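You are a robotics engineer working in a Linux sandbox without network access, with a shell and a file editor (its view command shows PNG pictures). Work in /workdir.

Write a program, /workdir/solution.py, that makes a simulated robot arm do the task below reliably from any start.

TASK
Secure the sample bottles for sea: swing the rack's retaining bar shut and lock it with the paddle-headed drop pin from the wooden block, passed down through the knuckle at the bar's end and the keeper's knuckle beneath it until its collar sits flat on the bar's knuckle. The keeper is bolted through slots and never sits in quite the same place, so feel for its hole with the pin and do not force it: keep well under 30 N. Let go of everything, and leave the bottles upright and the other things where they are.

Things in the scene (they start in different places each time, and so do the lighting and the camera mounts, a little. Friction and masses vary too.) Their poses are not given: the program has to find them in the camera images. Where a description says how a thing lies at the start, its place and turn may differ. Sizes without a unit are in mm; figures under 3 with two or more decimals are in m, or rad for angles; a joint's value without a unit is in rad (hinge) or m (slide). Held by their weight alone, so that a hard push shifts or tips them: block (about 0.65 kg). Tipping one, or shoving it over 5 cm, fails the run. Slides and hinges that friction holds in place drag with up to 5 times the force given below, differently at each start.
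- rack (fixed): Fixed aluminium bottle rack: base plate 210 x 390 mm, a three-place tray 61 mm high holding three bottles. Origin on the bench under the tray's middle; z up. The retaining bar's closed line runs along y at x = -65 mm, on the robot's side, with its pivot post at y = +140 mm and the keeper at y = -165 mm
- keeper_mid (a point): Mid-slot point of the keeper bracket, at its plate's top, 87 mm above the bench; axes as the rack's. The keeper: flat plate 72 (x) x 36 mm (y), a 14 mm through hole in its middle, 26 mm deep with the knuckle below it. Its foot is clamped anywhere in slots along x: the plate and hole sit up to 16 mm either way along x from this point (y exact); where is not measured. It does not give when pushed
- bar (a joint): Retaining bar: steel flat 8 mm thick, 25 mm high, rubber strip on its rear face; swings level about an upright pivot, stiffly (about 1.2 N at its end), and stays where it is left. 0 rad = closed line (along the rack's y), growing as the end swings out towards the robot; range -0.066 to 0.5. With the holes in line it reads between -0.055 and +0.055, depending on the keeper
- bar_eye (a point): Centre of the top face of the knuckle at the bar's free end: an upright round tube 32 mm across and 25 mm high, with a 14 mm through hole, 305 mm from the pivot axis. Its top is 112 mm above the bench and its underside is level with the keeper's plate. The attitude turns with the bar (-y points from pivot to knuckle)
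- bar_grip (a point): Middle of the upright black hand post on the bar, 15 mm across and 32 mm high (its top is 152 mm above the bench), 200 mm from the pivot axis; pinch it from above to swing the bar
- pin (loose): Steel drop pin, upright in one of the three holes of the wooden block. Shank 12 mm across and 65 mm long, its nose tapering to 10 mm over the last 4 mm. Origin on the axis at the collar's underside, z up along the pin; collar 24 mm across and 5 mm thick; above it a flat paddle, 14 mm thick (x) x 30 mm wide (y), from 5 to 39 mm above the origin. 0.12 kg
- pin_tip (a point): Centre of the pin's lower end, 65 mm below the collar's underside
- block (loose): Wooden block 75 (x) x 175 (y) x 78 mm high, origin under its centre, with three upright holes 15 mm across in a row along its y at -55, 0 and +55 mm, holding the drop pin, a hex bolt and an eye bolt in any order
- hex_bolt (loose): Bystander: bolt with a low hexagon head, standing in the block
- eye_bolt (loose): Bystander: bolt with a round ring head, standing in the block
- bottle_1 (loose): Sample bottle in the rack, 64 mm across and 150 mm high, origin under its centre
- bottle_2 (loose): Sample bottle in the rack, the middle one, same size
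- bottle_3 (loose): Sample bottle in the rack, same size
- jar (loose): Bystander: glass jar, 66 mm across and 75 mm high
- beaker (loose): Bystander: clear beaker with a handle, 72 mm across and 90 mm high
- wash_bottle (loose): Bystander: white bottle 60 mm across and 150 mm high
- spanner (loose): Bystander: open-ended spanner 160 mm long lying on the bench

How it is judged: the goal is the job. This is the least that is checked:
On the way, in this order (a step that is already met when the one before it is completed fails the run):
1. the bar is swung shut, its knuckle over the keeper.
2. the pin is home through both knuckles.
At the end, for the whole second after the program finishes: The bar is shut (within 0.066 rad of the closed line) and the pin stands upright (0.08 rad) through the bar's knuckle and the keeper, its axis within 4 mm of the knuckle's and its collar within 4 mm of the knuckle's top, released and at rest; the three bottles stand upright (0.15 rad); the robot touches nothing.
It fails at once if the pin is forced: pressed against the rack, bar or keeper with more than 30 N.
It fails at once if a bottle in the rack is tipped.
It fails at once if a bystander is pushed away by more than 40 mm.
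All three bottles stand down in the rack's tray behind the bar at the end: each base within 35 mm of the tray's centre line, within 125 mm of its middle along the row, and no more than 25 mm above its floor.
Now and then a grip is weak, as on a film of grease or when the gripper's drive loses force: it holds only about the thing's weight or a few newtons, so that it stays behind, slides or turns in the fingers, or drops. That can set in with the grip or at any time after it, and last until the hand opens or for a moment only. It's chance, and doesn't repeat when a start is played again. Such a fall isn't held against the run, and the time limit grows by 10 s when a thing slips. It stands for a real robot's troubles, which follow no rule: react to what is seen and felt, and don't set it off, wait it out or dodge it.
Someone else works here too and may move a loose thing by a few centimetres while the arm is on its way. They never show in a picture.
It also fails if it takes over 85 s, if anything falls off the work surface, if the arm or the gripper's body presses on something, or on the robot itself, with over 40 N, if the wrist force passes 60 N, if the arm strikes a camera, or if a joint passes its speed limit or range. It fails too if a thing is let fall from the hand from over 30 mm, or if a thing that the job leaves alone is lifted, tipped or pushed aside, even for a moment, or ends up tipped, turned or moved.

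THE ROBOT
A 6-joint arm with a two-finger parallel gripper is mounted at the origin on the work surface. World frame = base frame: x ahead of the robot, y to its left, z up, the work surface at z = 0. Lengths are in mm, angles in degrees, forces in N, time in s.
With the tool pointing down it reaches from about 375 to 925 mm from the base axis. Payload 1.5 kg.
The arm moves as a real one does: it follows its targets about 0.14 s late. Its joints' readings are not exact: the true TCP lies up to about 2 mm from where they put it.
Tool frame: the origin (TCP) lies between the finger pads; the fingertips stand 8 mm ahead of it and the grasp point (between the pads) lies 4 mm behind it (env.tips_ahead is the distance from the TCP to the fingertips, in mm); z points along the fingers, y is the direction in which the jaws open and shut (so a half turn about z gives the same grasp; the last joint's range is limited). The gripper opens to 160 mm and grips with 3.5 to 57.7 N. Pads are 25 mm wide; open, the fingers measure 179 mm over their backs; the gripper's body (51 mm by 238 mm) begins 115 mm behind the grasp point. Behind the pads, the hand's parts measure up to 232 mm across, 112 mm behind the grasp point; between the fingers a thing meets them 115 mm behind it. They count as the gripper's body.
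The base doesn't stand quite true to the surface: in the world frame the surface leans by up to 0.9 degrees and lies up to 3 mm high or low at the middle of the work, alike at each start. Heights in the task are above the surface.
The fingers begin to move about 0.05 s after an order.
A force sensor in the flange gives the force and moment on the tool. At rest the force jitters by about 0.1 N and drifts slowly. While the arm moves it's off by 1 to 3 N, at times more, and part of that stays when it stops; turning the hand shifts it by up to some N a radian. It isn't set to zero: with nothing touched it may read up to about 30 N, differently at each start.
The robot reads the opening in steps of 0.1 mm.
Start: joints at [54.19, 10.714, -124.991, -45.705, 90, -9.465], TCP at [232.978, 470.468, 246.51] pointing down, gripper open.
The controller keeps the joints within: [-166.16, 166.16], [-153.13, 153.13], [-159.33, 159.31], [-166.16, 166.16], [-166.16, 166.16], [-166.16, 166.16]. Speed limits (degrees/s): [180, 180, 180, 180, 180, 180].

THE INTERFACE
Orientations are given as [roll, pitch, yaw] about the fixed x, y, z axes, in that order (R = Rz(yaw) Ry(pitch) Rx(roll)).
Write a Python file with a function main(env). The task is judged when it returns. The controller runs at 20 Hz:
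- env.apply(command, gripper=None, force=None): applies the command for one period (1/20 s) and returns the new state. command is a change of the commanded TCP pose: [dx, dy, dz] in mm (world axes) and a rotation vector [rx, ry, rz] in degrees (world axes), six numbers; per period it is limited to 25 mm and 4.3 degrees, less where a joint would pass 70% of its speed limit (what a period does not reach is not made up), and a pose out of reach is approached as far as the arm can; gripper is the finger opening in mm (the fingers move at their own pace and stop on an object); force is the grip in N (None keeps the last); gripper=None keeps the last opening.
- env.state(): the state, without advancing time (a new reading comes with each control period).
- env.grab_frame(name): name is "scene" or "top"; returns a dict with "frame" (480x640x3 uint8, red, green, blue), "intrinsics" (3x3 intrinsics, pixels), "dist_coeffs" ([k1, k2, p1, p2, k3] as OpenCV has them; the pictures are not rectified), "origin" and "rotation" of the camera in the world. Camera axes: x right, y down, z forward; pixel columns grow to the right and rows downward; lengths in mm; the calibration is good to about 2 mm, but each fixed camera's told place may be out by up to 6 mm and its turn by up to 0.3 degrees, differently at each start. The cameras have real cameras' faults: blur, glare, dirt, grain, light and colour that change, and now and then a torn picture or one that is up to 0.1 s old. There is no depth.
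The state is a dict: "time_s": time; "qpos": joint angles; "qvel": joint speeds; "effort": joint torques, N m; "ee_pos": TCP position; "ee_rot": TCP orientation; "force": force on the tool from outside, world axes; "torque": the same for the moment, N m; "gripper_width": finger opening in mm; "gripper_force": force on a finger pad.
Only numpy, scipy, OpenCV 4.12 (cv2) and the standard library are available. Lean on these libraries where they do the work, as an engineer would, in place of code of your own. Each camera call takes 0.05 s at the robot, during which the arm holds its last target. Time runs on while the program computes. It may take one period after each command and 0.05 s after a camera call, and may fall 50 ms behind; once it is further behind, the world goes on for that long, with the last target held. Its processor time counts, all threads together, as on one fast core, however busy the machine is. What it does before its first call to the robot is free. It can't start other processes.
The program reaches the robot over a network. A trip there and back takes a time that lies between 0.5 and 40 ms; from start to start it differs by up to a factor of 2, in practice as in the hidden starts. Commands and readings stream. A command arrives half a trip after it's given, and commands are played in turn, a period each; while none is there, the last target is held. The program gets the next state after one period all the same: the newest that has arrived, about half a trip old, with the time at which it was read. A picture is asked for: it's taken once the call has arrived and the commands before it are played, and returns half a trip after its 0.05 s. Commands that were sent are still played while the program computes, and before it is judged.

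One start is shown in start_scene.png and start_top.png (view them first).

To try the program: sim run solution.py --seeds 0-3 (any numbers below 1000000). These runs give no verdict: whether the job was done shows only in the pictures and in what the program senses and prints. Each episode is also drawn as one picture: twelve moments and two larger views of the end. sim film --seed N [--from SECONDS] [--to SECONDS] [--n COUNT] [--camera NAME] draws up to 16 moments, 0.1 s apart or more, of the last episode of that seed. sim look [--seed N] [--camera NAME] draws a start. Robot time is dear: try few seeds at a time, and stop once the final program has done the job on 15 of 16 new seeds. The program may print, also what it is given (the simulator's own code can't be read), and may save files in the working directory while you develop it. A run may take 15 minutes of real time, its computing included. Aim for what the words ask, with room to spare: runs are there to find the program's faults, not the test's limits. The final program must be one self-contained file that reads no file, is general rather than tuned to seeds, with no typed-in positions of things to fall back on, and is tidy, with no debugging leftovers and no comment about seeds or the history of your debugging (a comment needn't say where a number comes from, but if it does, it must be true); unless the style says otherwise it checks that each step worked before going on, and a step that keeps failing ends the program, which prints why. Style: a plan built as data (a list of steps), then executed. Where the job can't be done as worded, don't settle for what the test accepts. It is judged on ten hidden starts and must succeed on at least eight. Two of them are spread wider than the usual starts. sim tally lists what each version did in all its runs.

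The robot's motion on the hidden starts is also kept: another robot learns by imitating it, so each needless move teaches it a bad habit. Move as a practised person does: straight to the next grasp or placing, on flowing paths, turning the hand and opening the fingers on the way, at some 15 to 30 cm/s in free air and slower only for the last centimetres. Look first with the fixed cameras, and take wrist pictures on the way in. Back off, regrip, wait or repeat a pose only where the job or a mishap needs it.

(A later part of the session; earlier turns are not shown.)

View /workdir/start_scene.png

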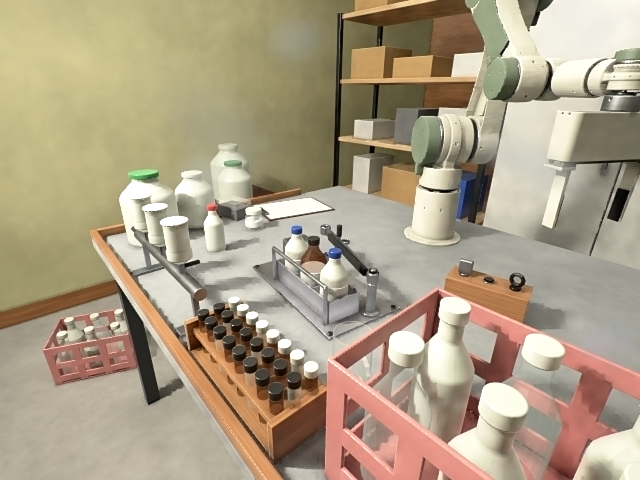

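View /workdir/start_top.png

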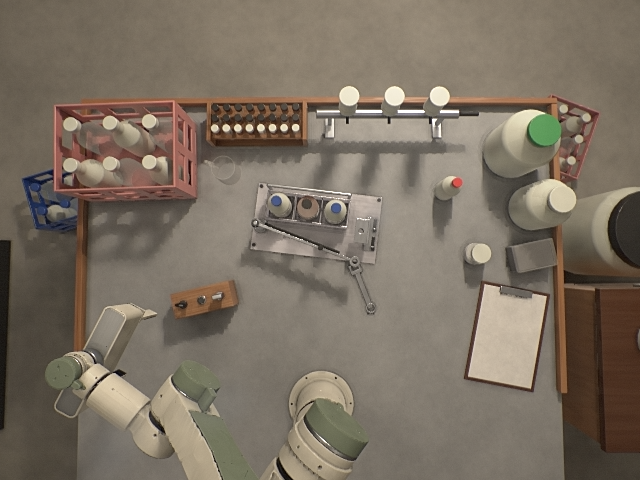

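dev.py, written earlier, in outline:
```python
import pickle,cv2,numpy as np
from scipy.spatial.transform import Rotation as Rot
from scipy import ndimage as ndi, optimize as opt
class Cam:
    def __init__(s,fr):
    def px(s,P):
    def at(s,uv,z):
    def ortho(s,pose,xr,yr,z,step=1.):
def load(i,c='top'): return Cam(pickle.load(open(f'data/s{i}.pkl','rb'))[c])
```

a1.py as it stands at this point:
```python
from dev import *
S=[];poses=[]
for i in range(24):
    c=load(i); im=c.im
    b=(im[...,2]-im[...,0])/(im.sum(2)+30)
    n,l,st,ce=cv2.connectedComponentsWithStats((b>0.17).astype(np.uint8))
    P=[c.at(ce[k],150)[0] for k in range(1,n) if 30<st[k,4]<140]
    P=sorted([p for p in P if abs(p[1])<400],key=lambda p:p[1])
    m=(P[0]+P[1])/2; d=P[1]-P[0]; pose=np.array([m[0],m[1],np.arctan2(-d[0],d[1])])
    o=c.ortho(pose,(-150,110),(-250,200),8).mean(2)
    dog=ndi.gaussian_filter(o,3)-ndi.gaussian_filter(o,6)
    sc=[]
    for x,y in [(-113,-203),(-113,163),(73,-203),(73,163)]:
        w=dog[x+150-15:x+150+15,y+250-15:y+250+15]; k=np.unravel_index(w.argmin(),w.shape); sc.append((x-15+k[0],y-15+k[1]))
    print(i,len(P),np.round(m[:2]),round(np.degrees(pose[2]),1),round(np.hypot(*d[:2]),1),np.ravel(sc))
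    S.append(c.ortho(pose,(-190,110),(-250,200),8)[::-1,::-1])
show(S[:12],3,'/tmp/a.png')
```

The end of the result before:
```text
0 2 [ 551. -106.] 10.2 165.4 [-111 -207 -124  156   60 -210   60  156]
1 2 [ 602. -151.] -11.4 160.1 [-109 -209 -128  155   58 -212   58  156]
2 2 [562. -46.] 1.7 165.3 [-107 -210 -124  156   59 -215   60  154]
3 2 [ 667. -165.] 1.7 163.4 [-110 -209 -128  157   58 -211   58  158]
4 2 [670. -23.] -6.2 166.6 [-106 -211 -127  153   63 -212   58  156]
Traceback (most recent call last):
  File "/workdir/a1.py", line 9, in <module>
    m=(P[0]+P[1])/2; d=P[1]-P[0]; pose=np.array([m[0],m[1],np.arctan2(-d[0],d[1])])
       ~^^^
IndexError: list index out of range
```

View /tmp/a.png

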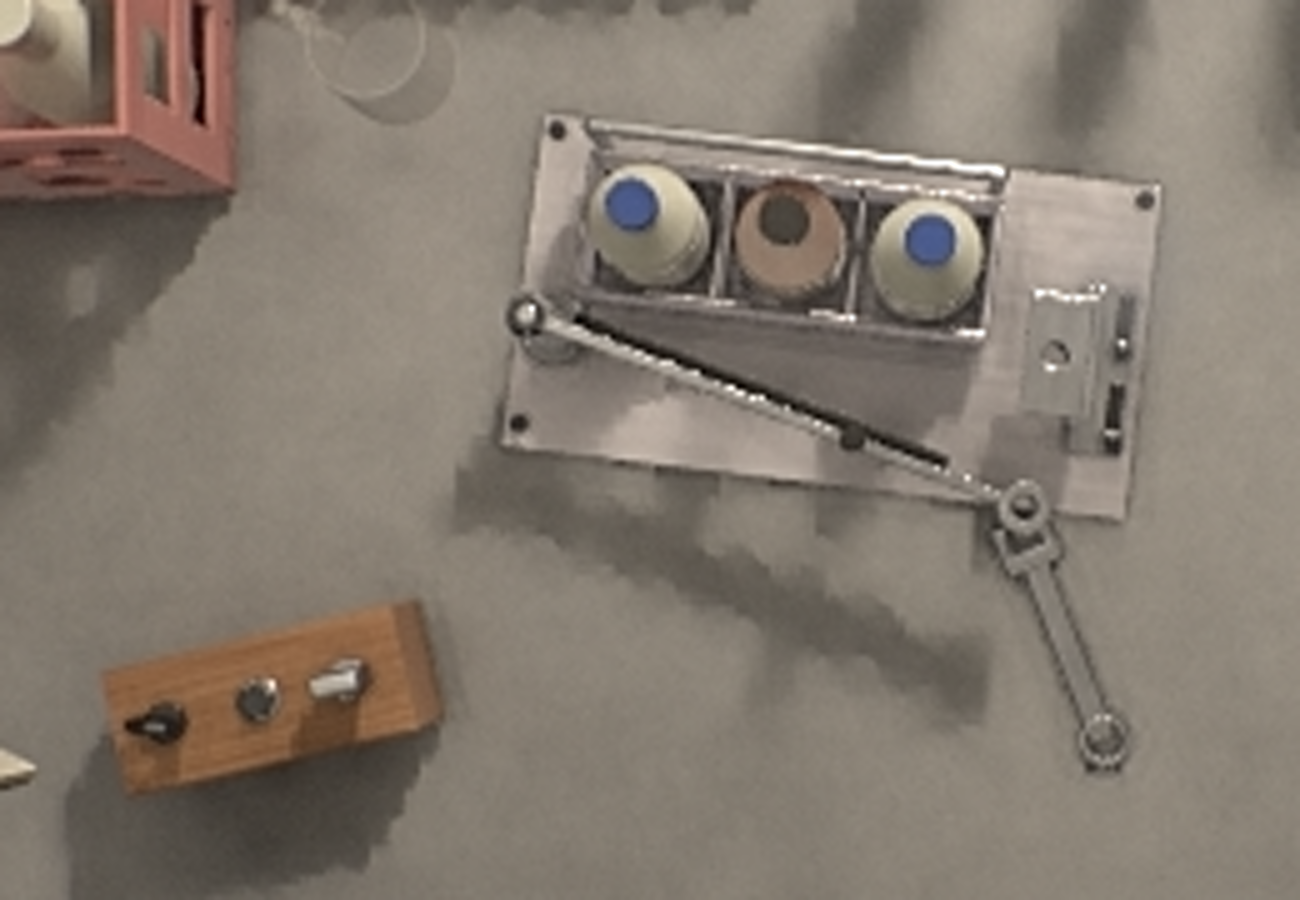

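```bash
cd /workdir; cat > a1.py <<'E'
from dev import *
S=[];poses=[];K=[];E=[]
SC=np.array([(-128,-212),(-128,154),(58,-212),(58,154)],float)
def rot(a): return np.array([[np.cos(a),-np.sin(a)],[np.sin(a),np.cos(a)]])
for i in range(24):
    c=load(i); 
    im=c.ortho((0,0,0),(300,850),(-450,350),150,2.)
    b=(im[...,2]-im[...,0])/(im.sum(2)+30)
    dog=ndi.gaussian_filter(b,4)-ndi.gaussian_filter(b,10)
    pk=np.argwhere(dog==ndi.maximum_filter(dog,15)); pk=pk[np.argsort(-dog[tuple(pk.T)])[:3]]
    P=sorted([np.array([300,-450])+2*p for p in pk[:2]],key=lambda p:p[1])
    m=(P[0]+P[1])/2; d=P[1]-P[0]; pose=np.array([m[0],m[1],np.arctan2(-d[0],d[1])])
    o=np.log(c.ortho(pose,(-170,110),(-250,200),8).mean(2).clip(1)+10)
    D=ndi.gaussian_filter(o,3)-ndi.gaussian_filter(o,6)
    G=np.stack(np.meshgrid(np.arange(-14,15),np.arange(-14,15),np.radians(np.arange(-6,6,.25)),indexing='ij'),-1).reshape(-1,3)
    cs,sn=np.cos(G[:,2:]),np.sin(G[:,2:])
    X=G[:,:1]+cs*SC[:,0]-sn*SC[:,1];Y=G[:,1:2]+sn*SC[:,0]+cs*SC[:,1]
    v=ndi.map_coordinates(D,[X+170,Y+250],order=1); k=v.sum(1).argmin()
    Q=np.array([opt.minimize(lambda p:ndi.map_coordinates(D,p[:,None]+[[170],[250]],order=3)[0],[x,y],method='Nelder-Mead',options=dict(initial_simplex=np.array([[x,y],[x+1,y],[x,y+1]]),xatol=.05)).x for x,y in zip(X[k],Y[k])])
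    W=pose[:2]+Q@rot(pose[2]).T
    a=W-W.mean(0);bb=SC-SC.mean(0); yaw=np.arctan2((bb[:,0]*a[:,1]-bb[:,1]*a[:,0]).sum(),(a*bb).sum())
    p2=np.r_[W.mean(0)-rot(yaw)@SC.mean(0),yaw]; poses.append(p2)
    print(i,np.round(dog[tuple(pk.T)],3),p2[:2].round(),round(np.degrees(yaw),1),round(np.hypot(*d),1),v[k].round(2),((W-p2[:2])@rot(yaw)-SC).ravel().round(1),((m-p2[:2])@rot(yaw)).round(1))
    S.append(c.ortho(p2,(-190,110),(-250,200),8)[::-1,::-1])
    K.append(c.ortho(p2,(-125,-5),(-215,-135),87,1/3)[::-1,::-1])
np.save('poses.npy',poses)
show(S[:12],3,'/tmp/a.png');show(K,8,'/tmp/b.png')
E
python3 a1.py
```

View /tmp/a.png

View /tmp/b.png

```text
0 [0.138 0.127 0.062] [ 553. -102.] 9.9 166.7 [ 0.09 -0.32 -0.33 -0.3 ] [ 0.1  4.   0.7 -2.3  0.8 -1.1 -1.6 -0.6] [-2.7 -3.1]
1 [0.144 0.137 0.061] [ 601. -148.] -11.7 161.2 [ 0.03 -0.33 -0.44 -0.5 ] [-0.1  3.6  0.3 -1.7  1.  -1.6 -1.2 -0.3] [ 1.8 -3.1]
2 [0.136 0.121 0.062] [564. -46.] 1.1 166.1 [-0.01 -0.5  -0.41 -0.41] [ 0.1  0.5  0.7  0.6  0.5 -2.3 -1.2  1.2] [-2.8 -1. ]
3 [0.152 0.148 0.081] [ 666. -162.] 1.6 164.1 [ 0.05 -0.56 -0.4  -0.52] [-1.4  1.1  0.3 -0.1  1.9 -2.  -0.8  1. ] [ 1.4 -4.3]
4 [0.141 0.138 0.051] [673. -18.] -6.1 167.0 [ 0.05 -0.46 -0.42 -0.46] [ 1.  12.8 -0.8 -5.8  2.6 -4.5 -2.8 -2.6] [-1.4 -5.2]
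5 [0.125 0.103 0.064] [609. -94.] -10.2 166.4 [ 0.02 -0.49 -0.5  -0.44] [ 3.3  5.7  0.2 -2.4 -1.5 -1.9 -2.  -1.5] [-0.6 -2.4]
6 [0.138 0.124 0.07 ] [ 637. -140.] -2.4 166.0 [-0.   -0.55 -0.39 -0.43] [ 4.8  1.9 -0.   0.6 -3.5 -2.6 -1.2  0.1] [-3.5 -1. ]
7 [0.132 0.127 0.076] [ 673. -114.] 6.0 165.5 [ 0.02 -0.43 -0.38 -0.47] [ 1.7  4.7 -0.1 -1.6 -0.1 -2.8 -1.6 -0.4] [-2.5 -1.5]
8 [0.14  0.135 0.058] [662. -83.] -6.8 163.0 [ 0.02 -0.53 -0.49 -0.39] [ 5.1 17.  -1.9 -6.6  0.2 -6.2 -3.4 -4.2] [-4.5 -6.8]
9 [0.126 0.125 0.066] [599. -95.] 6.1 163.8 [ 0.02 -0.64 -0.48 -0.59] [ 2.2  6.  -0.5 -1.7  0.1 -3.6 -1.7 -0.8] [-1.8 -3.7]
10 [0.121 0.117 0.058] [641. -38.] -13.2 161.6 [ 0.01 -0.29 -0.28 -0.27] [  5.9  46.1  -5.8 -19.8   7.5 -14.2  -7.6 -12. ] [ -2.2 -16.2]
11 [0.144 0.136 0.078] [555. -72.] -1.0 164.0 [-0.14 -0.45 -0.27 -0.38] [ 4.5  2.1  0.5  0.2 -3.4 -2.  -1.7 -0.3] [-2.3 -2.2]
12 [0.14  0.135 0.074] [645.  41.] -8.2 163.5 [ 0.02 -0.59 -0.46 -0.53] [ 6.4 19.  -2.4 -7.1 -0.3 -7.2 -3.7 -4.8] [-4.9 -8.5]
13 [0.135 0.135 0.049] [620. -28.] -5.4 163.0 [-0.19 -0.43 -0.31 -0.34] [ 3.2  1.2 -0.1  0.9 -2.1 -2.4 -0.9  0.3] [-5.3 -1.1]
14 [0.135 0.11  0.057] [587. -69.] 8.1 165.7 [ 0.02 -0.41 -0.29 -0.39] [ 0.7  2.8  0.4 -0.9  0.3 -2.2 -1.4  0.2] [-0.7 -1.1]
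15 [0.13  0.121 0.058] [566. -37.] -10.1 166.7 [ 0.08 -0.45 -0.27 -0.4 ] [ 5.7  2.   0.1  0.9 -4.3 -2.5 -1.6 -0.4] [-3.  -1.4]
16 [0.15  0.119 0.069] [ 516. -144.] -3.4 168.1 [-0.02 -0.54 -0.39 -0.49] [ 5.   2.4  0.   0.6 -3.5 -2.5 -1.5 -0.5] [-4.5 -2. ]
17 [0.144 0.143 0.053] [606. -50.] -3.6 166.2 [ 0.01 -0.58 -0.51 -0.46] [ 2.2  9.9 -0.7 -4.3  0.6 -3.5 -2.1 -2.1] [-3.6 -3.7]
18 [0.152 0.15  0.065] [605. -94.] 0.6 166.0 [-0.41 -0.44 -0.31 -0.4 ] [ 1.8  0.8  0.   0.9 -0.9 -2.4 -0.9  0.7] [-2.4 -2.7]
19 [0.172 0.158 0.073] [669.  39.] -10.4 166.4 [ 0.01 -0.4  -0.36 -0.38] [ 3.5 14.9 -1.2 -5.6  1.2 -5.3 -3.5 -3.9] [ 0.4 -5.2]
20 [0.125 0.106 0.061] [ 625. -102.] -10.3 164.4 [ 0.06 -0.44 -0.42 -0.44] [ 9.7 21.4 -2.4 -8.  -2.9 -7.1 -4.4 -6.3] [-5.4 -7.7]
21 [0.136 0.111 0.058] [ 703. -147.] -9.3 160.8 [-0.1  -0.4  -0.31 -0.35] [ 4.8  2.2 -0.3  0.7 -3.3 -3.  -1.1  0.1] [-1.2 -2.7]
22 [0.126 0.097 0.063] [ 530. -124.] -9.5 161.5 [ 0.03 -0.47 -0.35 -0.46] [ 1.6  5.6 -0.3 -2.1  0.2 -2.6 -1.5 -0.9] [-2.8 -2.4]
23 [0.146 0.145 0.075] [ 595. -154.] 3.5 162.2 [-0.21 -0.34 -0.32 -0.38] [ 3.8  2.   0.2 -0.  -2.8 -2.  -1.2 -0. ] [-3.5 -2.5]
```

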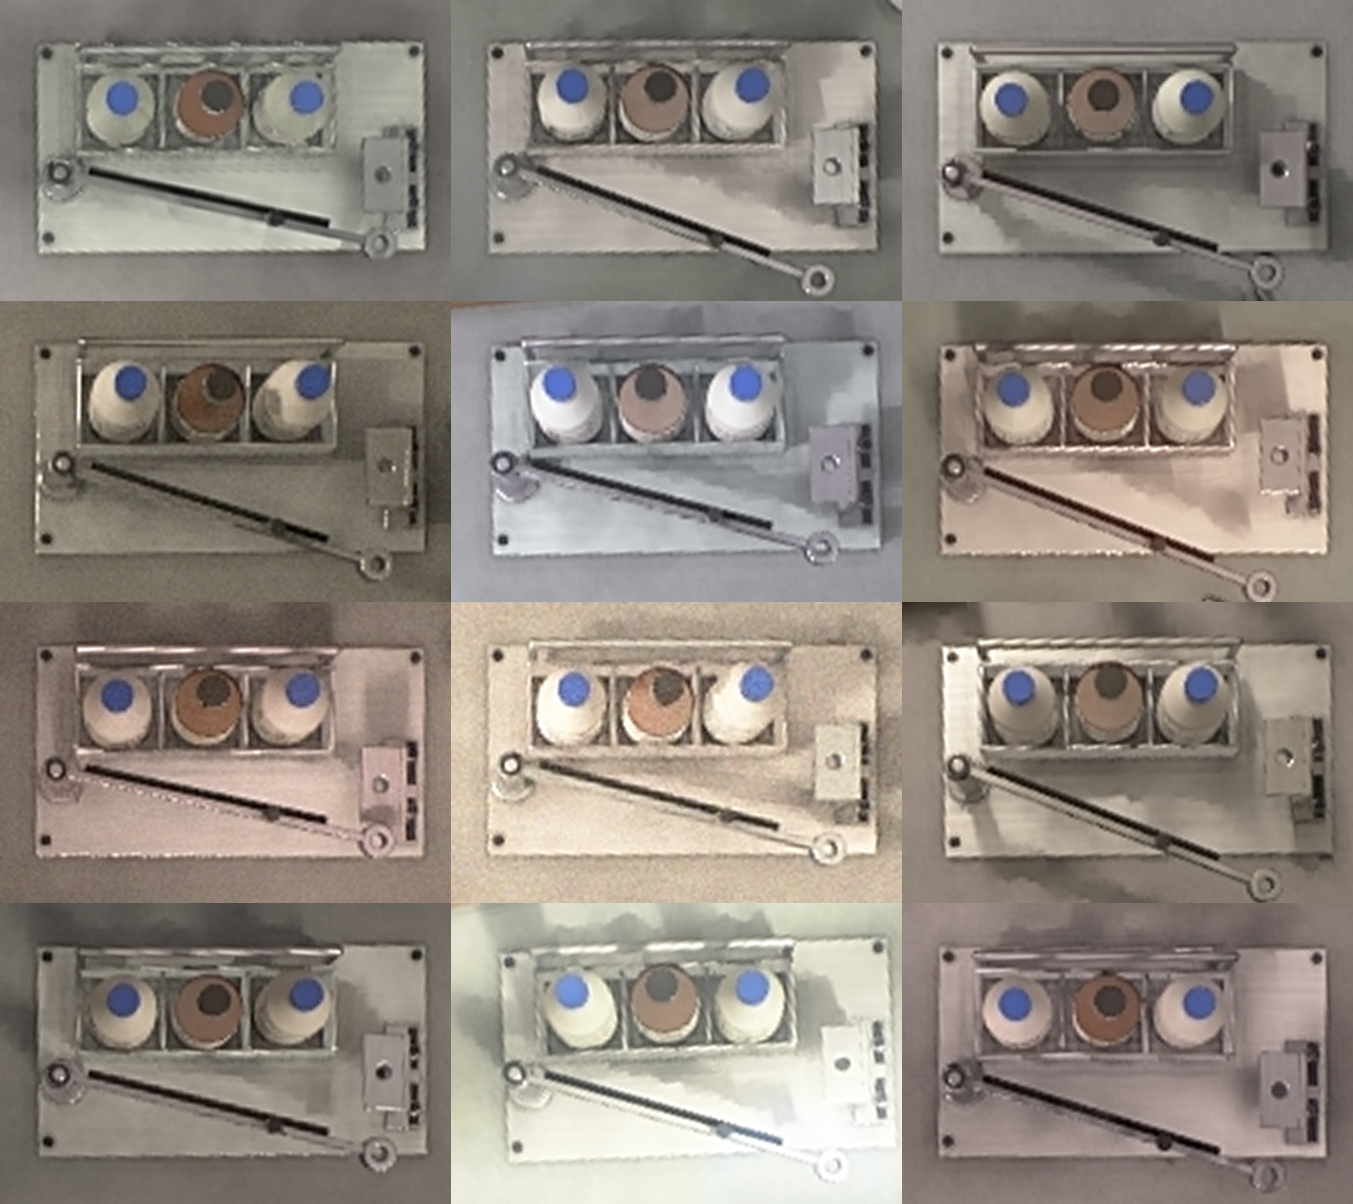

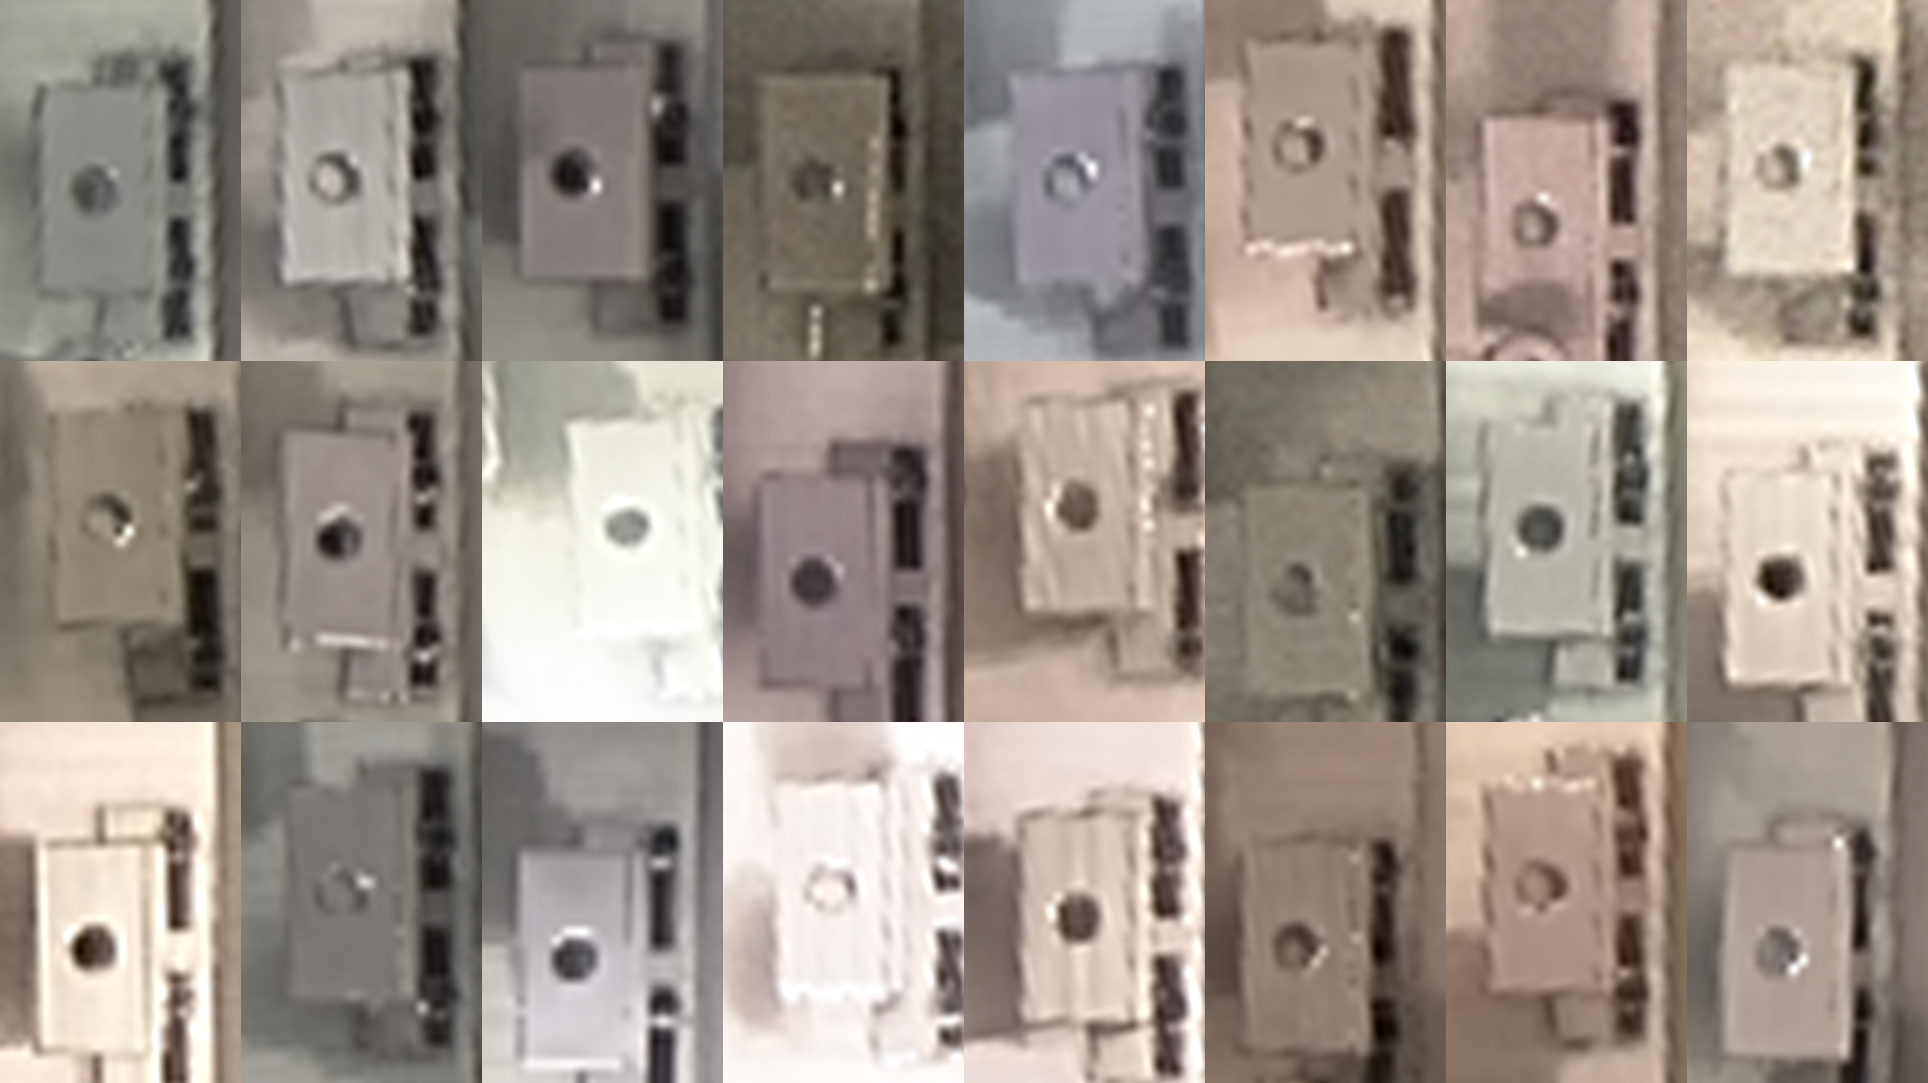

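```bash
cd /workdir; cat > touch.py <<'E'
import numpy as np, pickle
from scipy.spatial.transform import Rotation as Rot
def main(env):
    L=[];s=env.state(); st={'p':s['ee_pos'].copy(),'R':Rot.from_euler('xyz',s['ee_rot'],degrees=True),'s':s}
    def step(p,R,g=None):
        s=env.apply(np.r_[p-st['p'],(R*st['R'].inv()).as_rotvec(degrees=True)],gripper=g,force=30); st.update(p=p.copy(),R=R,s=s)
        L.append(np.r_[s['time_s'],p,s['ee_pos'],s['force'],s['torque'],s['gripper_width'],s['gripper_force'],s['ee_rot'],s['qpos']]); return s
    def move(p,R,v=250,g=None):
        p=np.array(p,float);p0,R0=st['p'],st['R'];rv=(R*R0.inv()).as_rotvec()
        n=int(max(np.linalg.norm(p-p0)/v*1.5,np.linalg.norm(rv)*1.2,.3)*20)
        for k in range(1,n+1):
            u=k/n;u=u*u*(3-2*u);step(p0+u*(p-p0),Rot.from_rotvec(u*rv)*R0,g)
    R=Rot.from_euler('xyz',[180,0,90],degrees=True)
    for k in range(5): step(st['p'],st['R'])
    for i,(x,y) in enumerate([(330,300),(420,80),(760,120),(760,-180)]):
        move([x,y,220],R,g=5); move([x,y,22],R)
        for k in range(8): s=step(st['p'],R)
        f0=s['force']; print('err',s['ee_pos']-st['p'],s['ee_rot'],s['qpos'].round(),f0)
        if i==1: pickle.dump({c:[env.grab_frame(c)] for c in ('top','scene')},open('data/shand.pkl','wb'))
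        for k in range(120):
            s=step(st['p']-[0,0,.25],R)
            if s['force'][2]-f0[2]>3: break
        for k in range(8): s=step(st['p'],R)
        for l in L[-14:]: print(l[:1].round(2),l[3].round(2),l[4:7].round(2),(l[7:10]-f0).round(2),l[10:13].round(3))
        move([x,y,220],R)
    np.save('data/touch.npy',L)
E
sim run touch.py --seeds 0; ls . pics
```

```text
seed 0: stopped at 29.72 s: the arm or the gripper's body pressed on something with over 40 N (gripper body/arm wrist3 on filter_manifold_c14) (29.72 s)
  peaks (forces smoothed over 0.04 s; joint_speed as a share of its limit): {'wrist_N': 41.19, 'joint_speed': 0.42}
  printed:
    err [4.28874701 5.41412398 5.35182036] [179.74758807  -0.85844805  90.03492866] [  31.   49. -145. -105.   91.  -59.] [ 0.05644562  5.37946206 -8.90232132]
    [6.54] 4.0 [333.35 304.62   9.5 ] [-0.38 -0.16  0.36] [ 0.116 -0.062 -0.05 ]
    [6.59] 3.75 [333.35 304.62   9.25] [-0.29 -0.01  0.12] [ 0.112 -0.066 -0.042]
    [6.64] 3.5 [333.36 304.62   9.01] [-0.13 -0.18  0.46] [ 0.124 -0.063 -0.056]
    [6.69] 3.25 [333.35 304.62   8.75] [-0.01  0.05  0.47] [ 0.126 -0.057 -0.049]
    [6.74] 3.0 [333.35 304.62   8.5 ] [-0.27  0.1   0.35] [ 0.126 -0.06  -0.05 ]
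    [6.79] 2.75 [333.37 304.63   8.44] [-1.47 -0.76  3.65] [-0.075  0.255 -0.043]
    [6.84] 2.75 [333.39 304.64   8.41] [-3.03 -1.7   7.71] [-0.343  0.659 -0.04 ]
    [6.89] 2.75 [333.4  304.64   8.39] [-4.29 -2.81 11.36] [-0.573  1.037 -0.024]
    [6.94] 2.75 [333.41 304.64   8.38] [-5.18 -3.12 12.79] [-0.715  1.261 -0.015]
    [6.99] 2.75 [333.41 304.64   8.38] [-5.19 -3.27 13.41] [-0.756  1.32  -0.018]
    [7.04] 2.75 [333.41 304.64   8.38] [-5.46 -3.22 13.37] [-0.76   1.329 -0.026]
    [7.09] 2.75 [333.41 304.64   8.38] [-5.57 -3.24 13.08] [-0.758  1.316 -0.023]
    [7.14] 2.75 [333.42 304.64   8.38] [-5.39 -3.44 13.32] [-0.761  1.338 -0.019]
    [7.19] 2.75 [333.41 304.65   8.38] [-5.34 -3.38 13.3 ] [-0.763  1.329 -0.025]
    err [4.61568491 4.87051122 5.19117121] [179.72848809  -0.79162501  90.04733164] [  -1.   50. -149. -109.   91.  -91.] [-0.48516193  5.01386047 -9.34872564]
    [15.58] 2.0 [423.36  84.6    7.5 ] [ 0.1  -0.16  1.06] [ 0.113 -0.053 -0.04 ]
    [15.62] 1.75 [423.36  84.6    7.25] [0.6  0.27 0.78] [ 0.112 -0.055 -0.037]
    [15.68] 1.5 [423.36  84.6    7.  ] [0.69 0.04 0.8 ] [ 0.116 -0.063 -0.048]
    [15.72] 1.25 [423.36  84.6    6.75] [0.56 0.15 0.85] [ 0.119 -0.065 -0.044]
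    [15.78] 1.0 [423.36  84.6    6.5 ] [0.4  0.32 0.58] [ 0.129 -0.06  -0.056]
    [15.82] 0.75 [423.37  84.6    6.38] [-0.85  0.29  3.77] [ 0.107  0.226 -0.033]
    [15.88] 0.75 [423.38  84.6    6.35] [-2.22  0.18  7.08] [ 0.104  0.609 -0.056]
    [15.92] 0.75 [423.4   84.6    6.34] [-3.58  0.32  9.81] [ 0.106  0.985 -0.045]
    [15.98] 0.75 [423.42  84.6    6.33] [-4.7   0.5  12.05] [ 0.104  1.255 -0.042]
    [16.02] 0.75 [423.42  84.6    6.32] [-4.81  0.1  12.7 ] [ 0.091  1.35  -0.047]
    [16.08] 0.75 [423.42  84.6    6.33] [-5.07  0.27 12.76] [ 0.095  1.37  -0.042]
    [16.12] 0.75 [423.42  84.6    6.33] [-4.78  0.28 12.34] [ 0.1    1.364 -0.044]
    [16.18] 0.75 [423.42  84.6    6.33] [-5.02  0.27 12.6 ] [ 0.09   1.358 -0.044]
    [16.23] 0.75 [423.42  84.6    6.33] [-4.9   0.3  12.39] [ 0.091  1.352 -0.038]
    err [3.9395044  4.62820225 5.51374234] [179.78250204  -0.79032546  90.0039273 ] [  3.  59. -84. -53.  91. -87.] [-0.44078558  5.33147729 -8.97569348]
    [25.08] 2.25 [763.35 124.62   7.76] [ 0.28 -0.1   0.43] [ 0.121 -0.054 -0.045]
    [25.12] 2.0 [763.35 124.61   7.51] [ 0.11 -0.13  0.4 ] [ 0.127 -0.059 -0.04 ]
    [25.18] 1.75 [763.35 124.61   7.26] [ 0.08 -0.18  0.42] [ 0.127 -0.055 -0.046]
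    [25.22] 1.5 [763.35 124.61   7.01] [ 0.36 -0.19  0.37] [ 0.12  -0.062 -0.049]
    [25.28] 1.25 [763.35 124.62   6.76] [ 0.11 -0.1   0.56] [ 0.12  -0.05  -0.045]
    [25.32] 1.0 [763.38 124.62   6.6 ] [-2.34  0.08  4.08] [ 0.096  0.574 -0.047]
    [25.38] 1.0 [763.62 124.67   6.62] [-0.69 -0.    2.55] [ 0.099  0.235 -0.046]
    [25.42] 1.0 [763.67 124.67   6.63] [-1.33 -0.1   1.83] [ 0.097  0.285 -0.056]
    [25.48] 1.0 [763.75 124.67   6.61] [-2.13  0.01  3.93] [ 0.091  0.556 -0.06 ]
    [25.52] 1.0 [763.78 124.67   6.59] [-3.49 -0.29  6.6 ] [ 0.064  0.929 -0.042]
    [25.58] 1.0 [763.78 124.68   6.58] [-4.23 -0.27  7.65] [ 0.044  1.11  -0.046]
    [25.62] 1.0 [763.78 124.67   6.58] [-4.12 -0.44  7.24] [ 0.036  1.081 -0.046]
    [25.68] 1.0 [763.79 124.67   6.59] [-3.9  -0.25  6.78] [ 0.035  1.027 -0.05 ]
    [25.72] 1.0 [763.78 124.67   6.59] [-3.86 -0.34  6.8 ] [ 0.048  1.002 -0.054]
seed 0 drawn, picture: /workdir/pics/film_25_0.png
1 run
.:
a1.py
cap.py
data
dev.py
mont.py
pics
poses.npy
start_scene.png
start_top.png
touch.py

pics:
film_25_0.png
```

View /workdir/pics/film_25_0.png

```bash
cd /workdir; ls data | grep -v '^s[0-9]'; cat > a2.py <<'E'
from dev import *
d=pickle.load(open('data/shand.pkl','rb'))
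show([cv2.resize(d[c][0]['frame'],None,fx=1.5,fy=1.5) for c in d],2,'/tmp/a.png')
S=[]
for i in range(24):
    c=load(i); im=c.ortho((0,0,0),(250,700),(50,600),78,2.)
    w=(im[...,0]-im[...,2])/(im.sum(2)+30); 
    w2=(im[...,1]-im[...,2])/(im.sum(2)+30); 
    m=((w-np.median(w)>0.1)&(w2-np.median(w2)>.04)).astype(np.uint8)
    m=cv2.morphologyEx(m,cv2.MORPH_OPEN,np.ones((3,3)))
    cs=max(cv2.findContours(m,0,1)[0],key=cv2.contourArea); (cy,cx),(a,b),t=cv2.minAreaRect(cs)
    t=np.radians(t+(90 if a<b else 0)); t=(t+np.pi/2)%np.pi-np.pi/2
    pose=(250+2*cx,50+2*cy,-t); print(i,np.round(pose,2),2*a,2*b)
    S.append(c.ortho(pose,(-50,50),(-105,105),78,.45)[::-1,::-1])
show(S,4,'/tmp/b.png')
E
python3 a2.py
```

View /tmp/a.png

View /tmp/b.png

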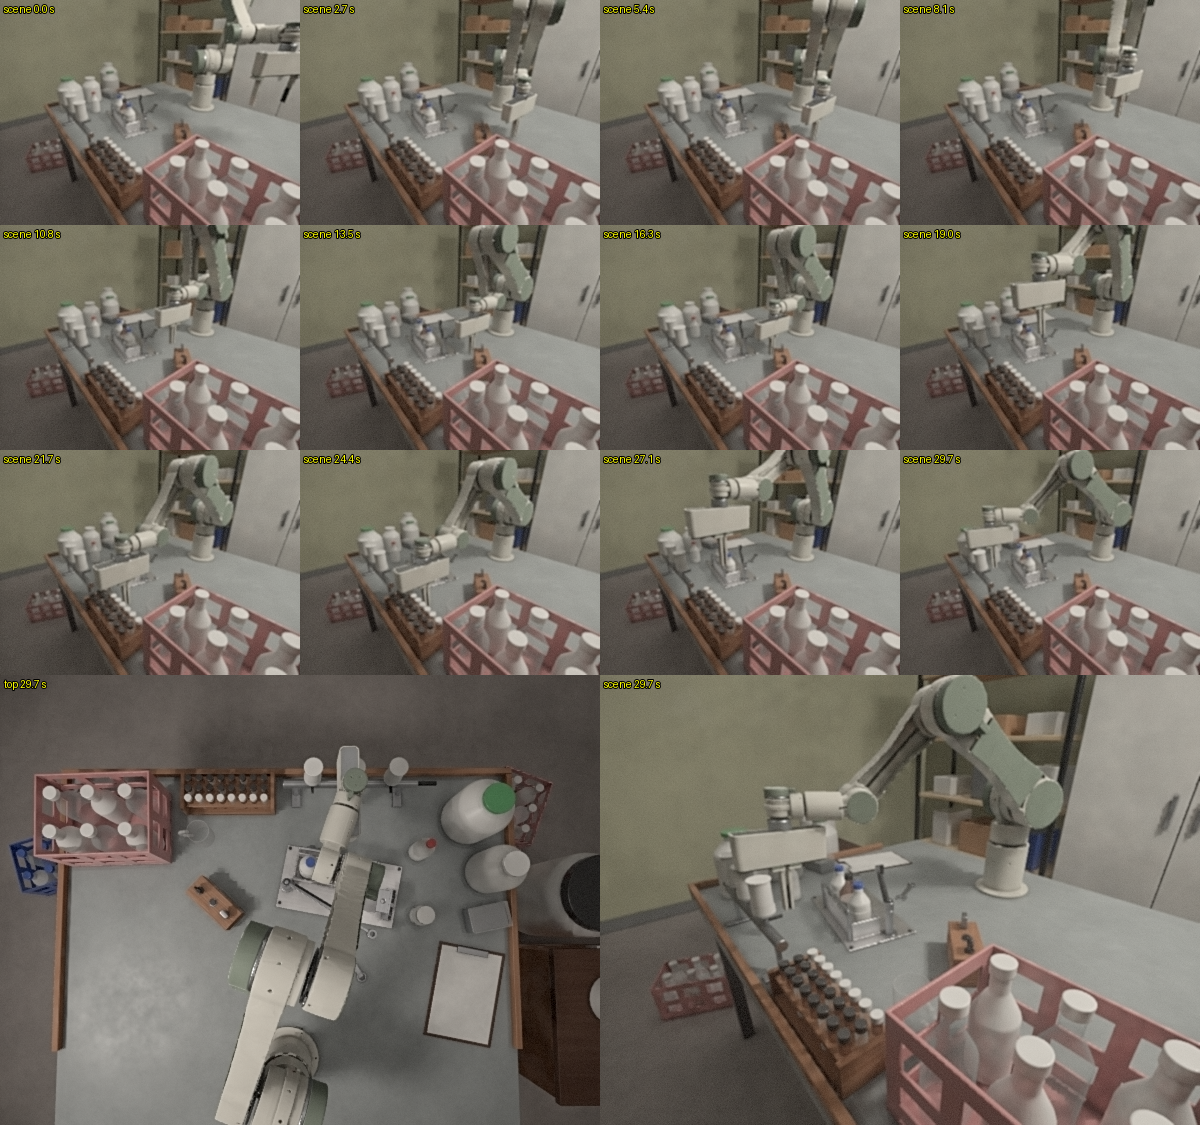

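```text
shand.pkl
0 [ 5.0465e+02  3.8282e+02 -1.1000e-01] 174.04006958007812 71.3387680053711
1 [531.   230.    -0.79] 134.35028076171875 35.35533905029297
2 [ 4.3748e+02  4.0829e+02 -1.9000e-01] 177.75650024414062 77.0901870727539
3 [5.082e+02 4.006e+02 4.600e-01] 88.54828643798828 186.9352569580078
4 [3.9406e+02 3.0958e+02 1.4000e-01] 66.18519592285156 121.90522003173828
5 [419.1  412.11   0.75] 79.27468872070312 172.88877868652344
6 [538.7  189.69  -0.62] 183.41558837890625 77.442138671875
7 [4.5006e+02 3.2712e+02 2.9000e-01] 69.34662628173828 134.67037963867188
8 [5.1993e+02 2.9478e+02 5.0000e-02] 73.4603271484375 177.20077514648438
9 [439.08 217.04  -0.54] 175.2523956298828 76.15023040771484
10 [416.42 259.76  -0.51] 54.00348663330078 11.849686622619629
11 [3.2589e+02 3.5665e+02 1.7000e-01] 75.62353515625 176.893310546875
12 [4.8429e+02 3.8197e+02 2.0000e-02] 74.9267807006836 191.64944458007812
Traceback (most recent call last):
  File "/workdir/a2.py", line 11, in <module>
    cs=max(cv2.findContours(m,0,1)[0],key=cv2.contourArea); (cy,cx),(a,b),t=cv2.minAreaRect(cs)
ValueError: max() iterable argument is empty
```

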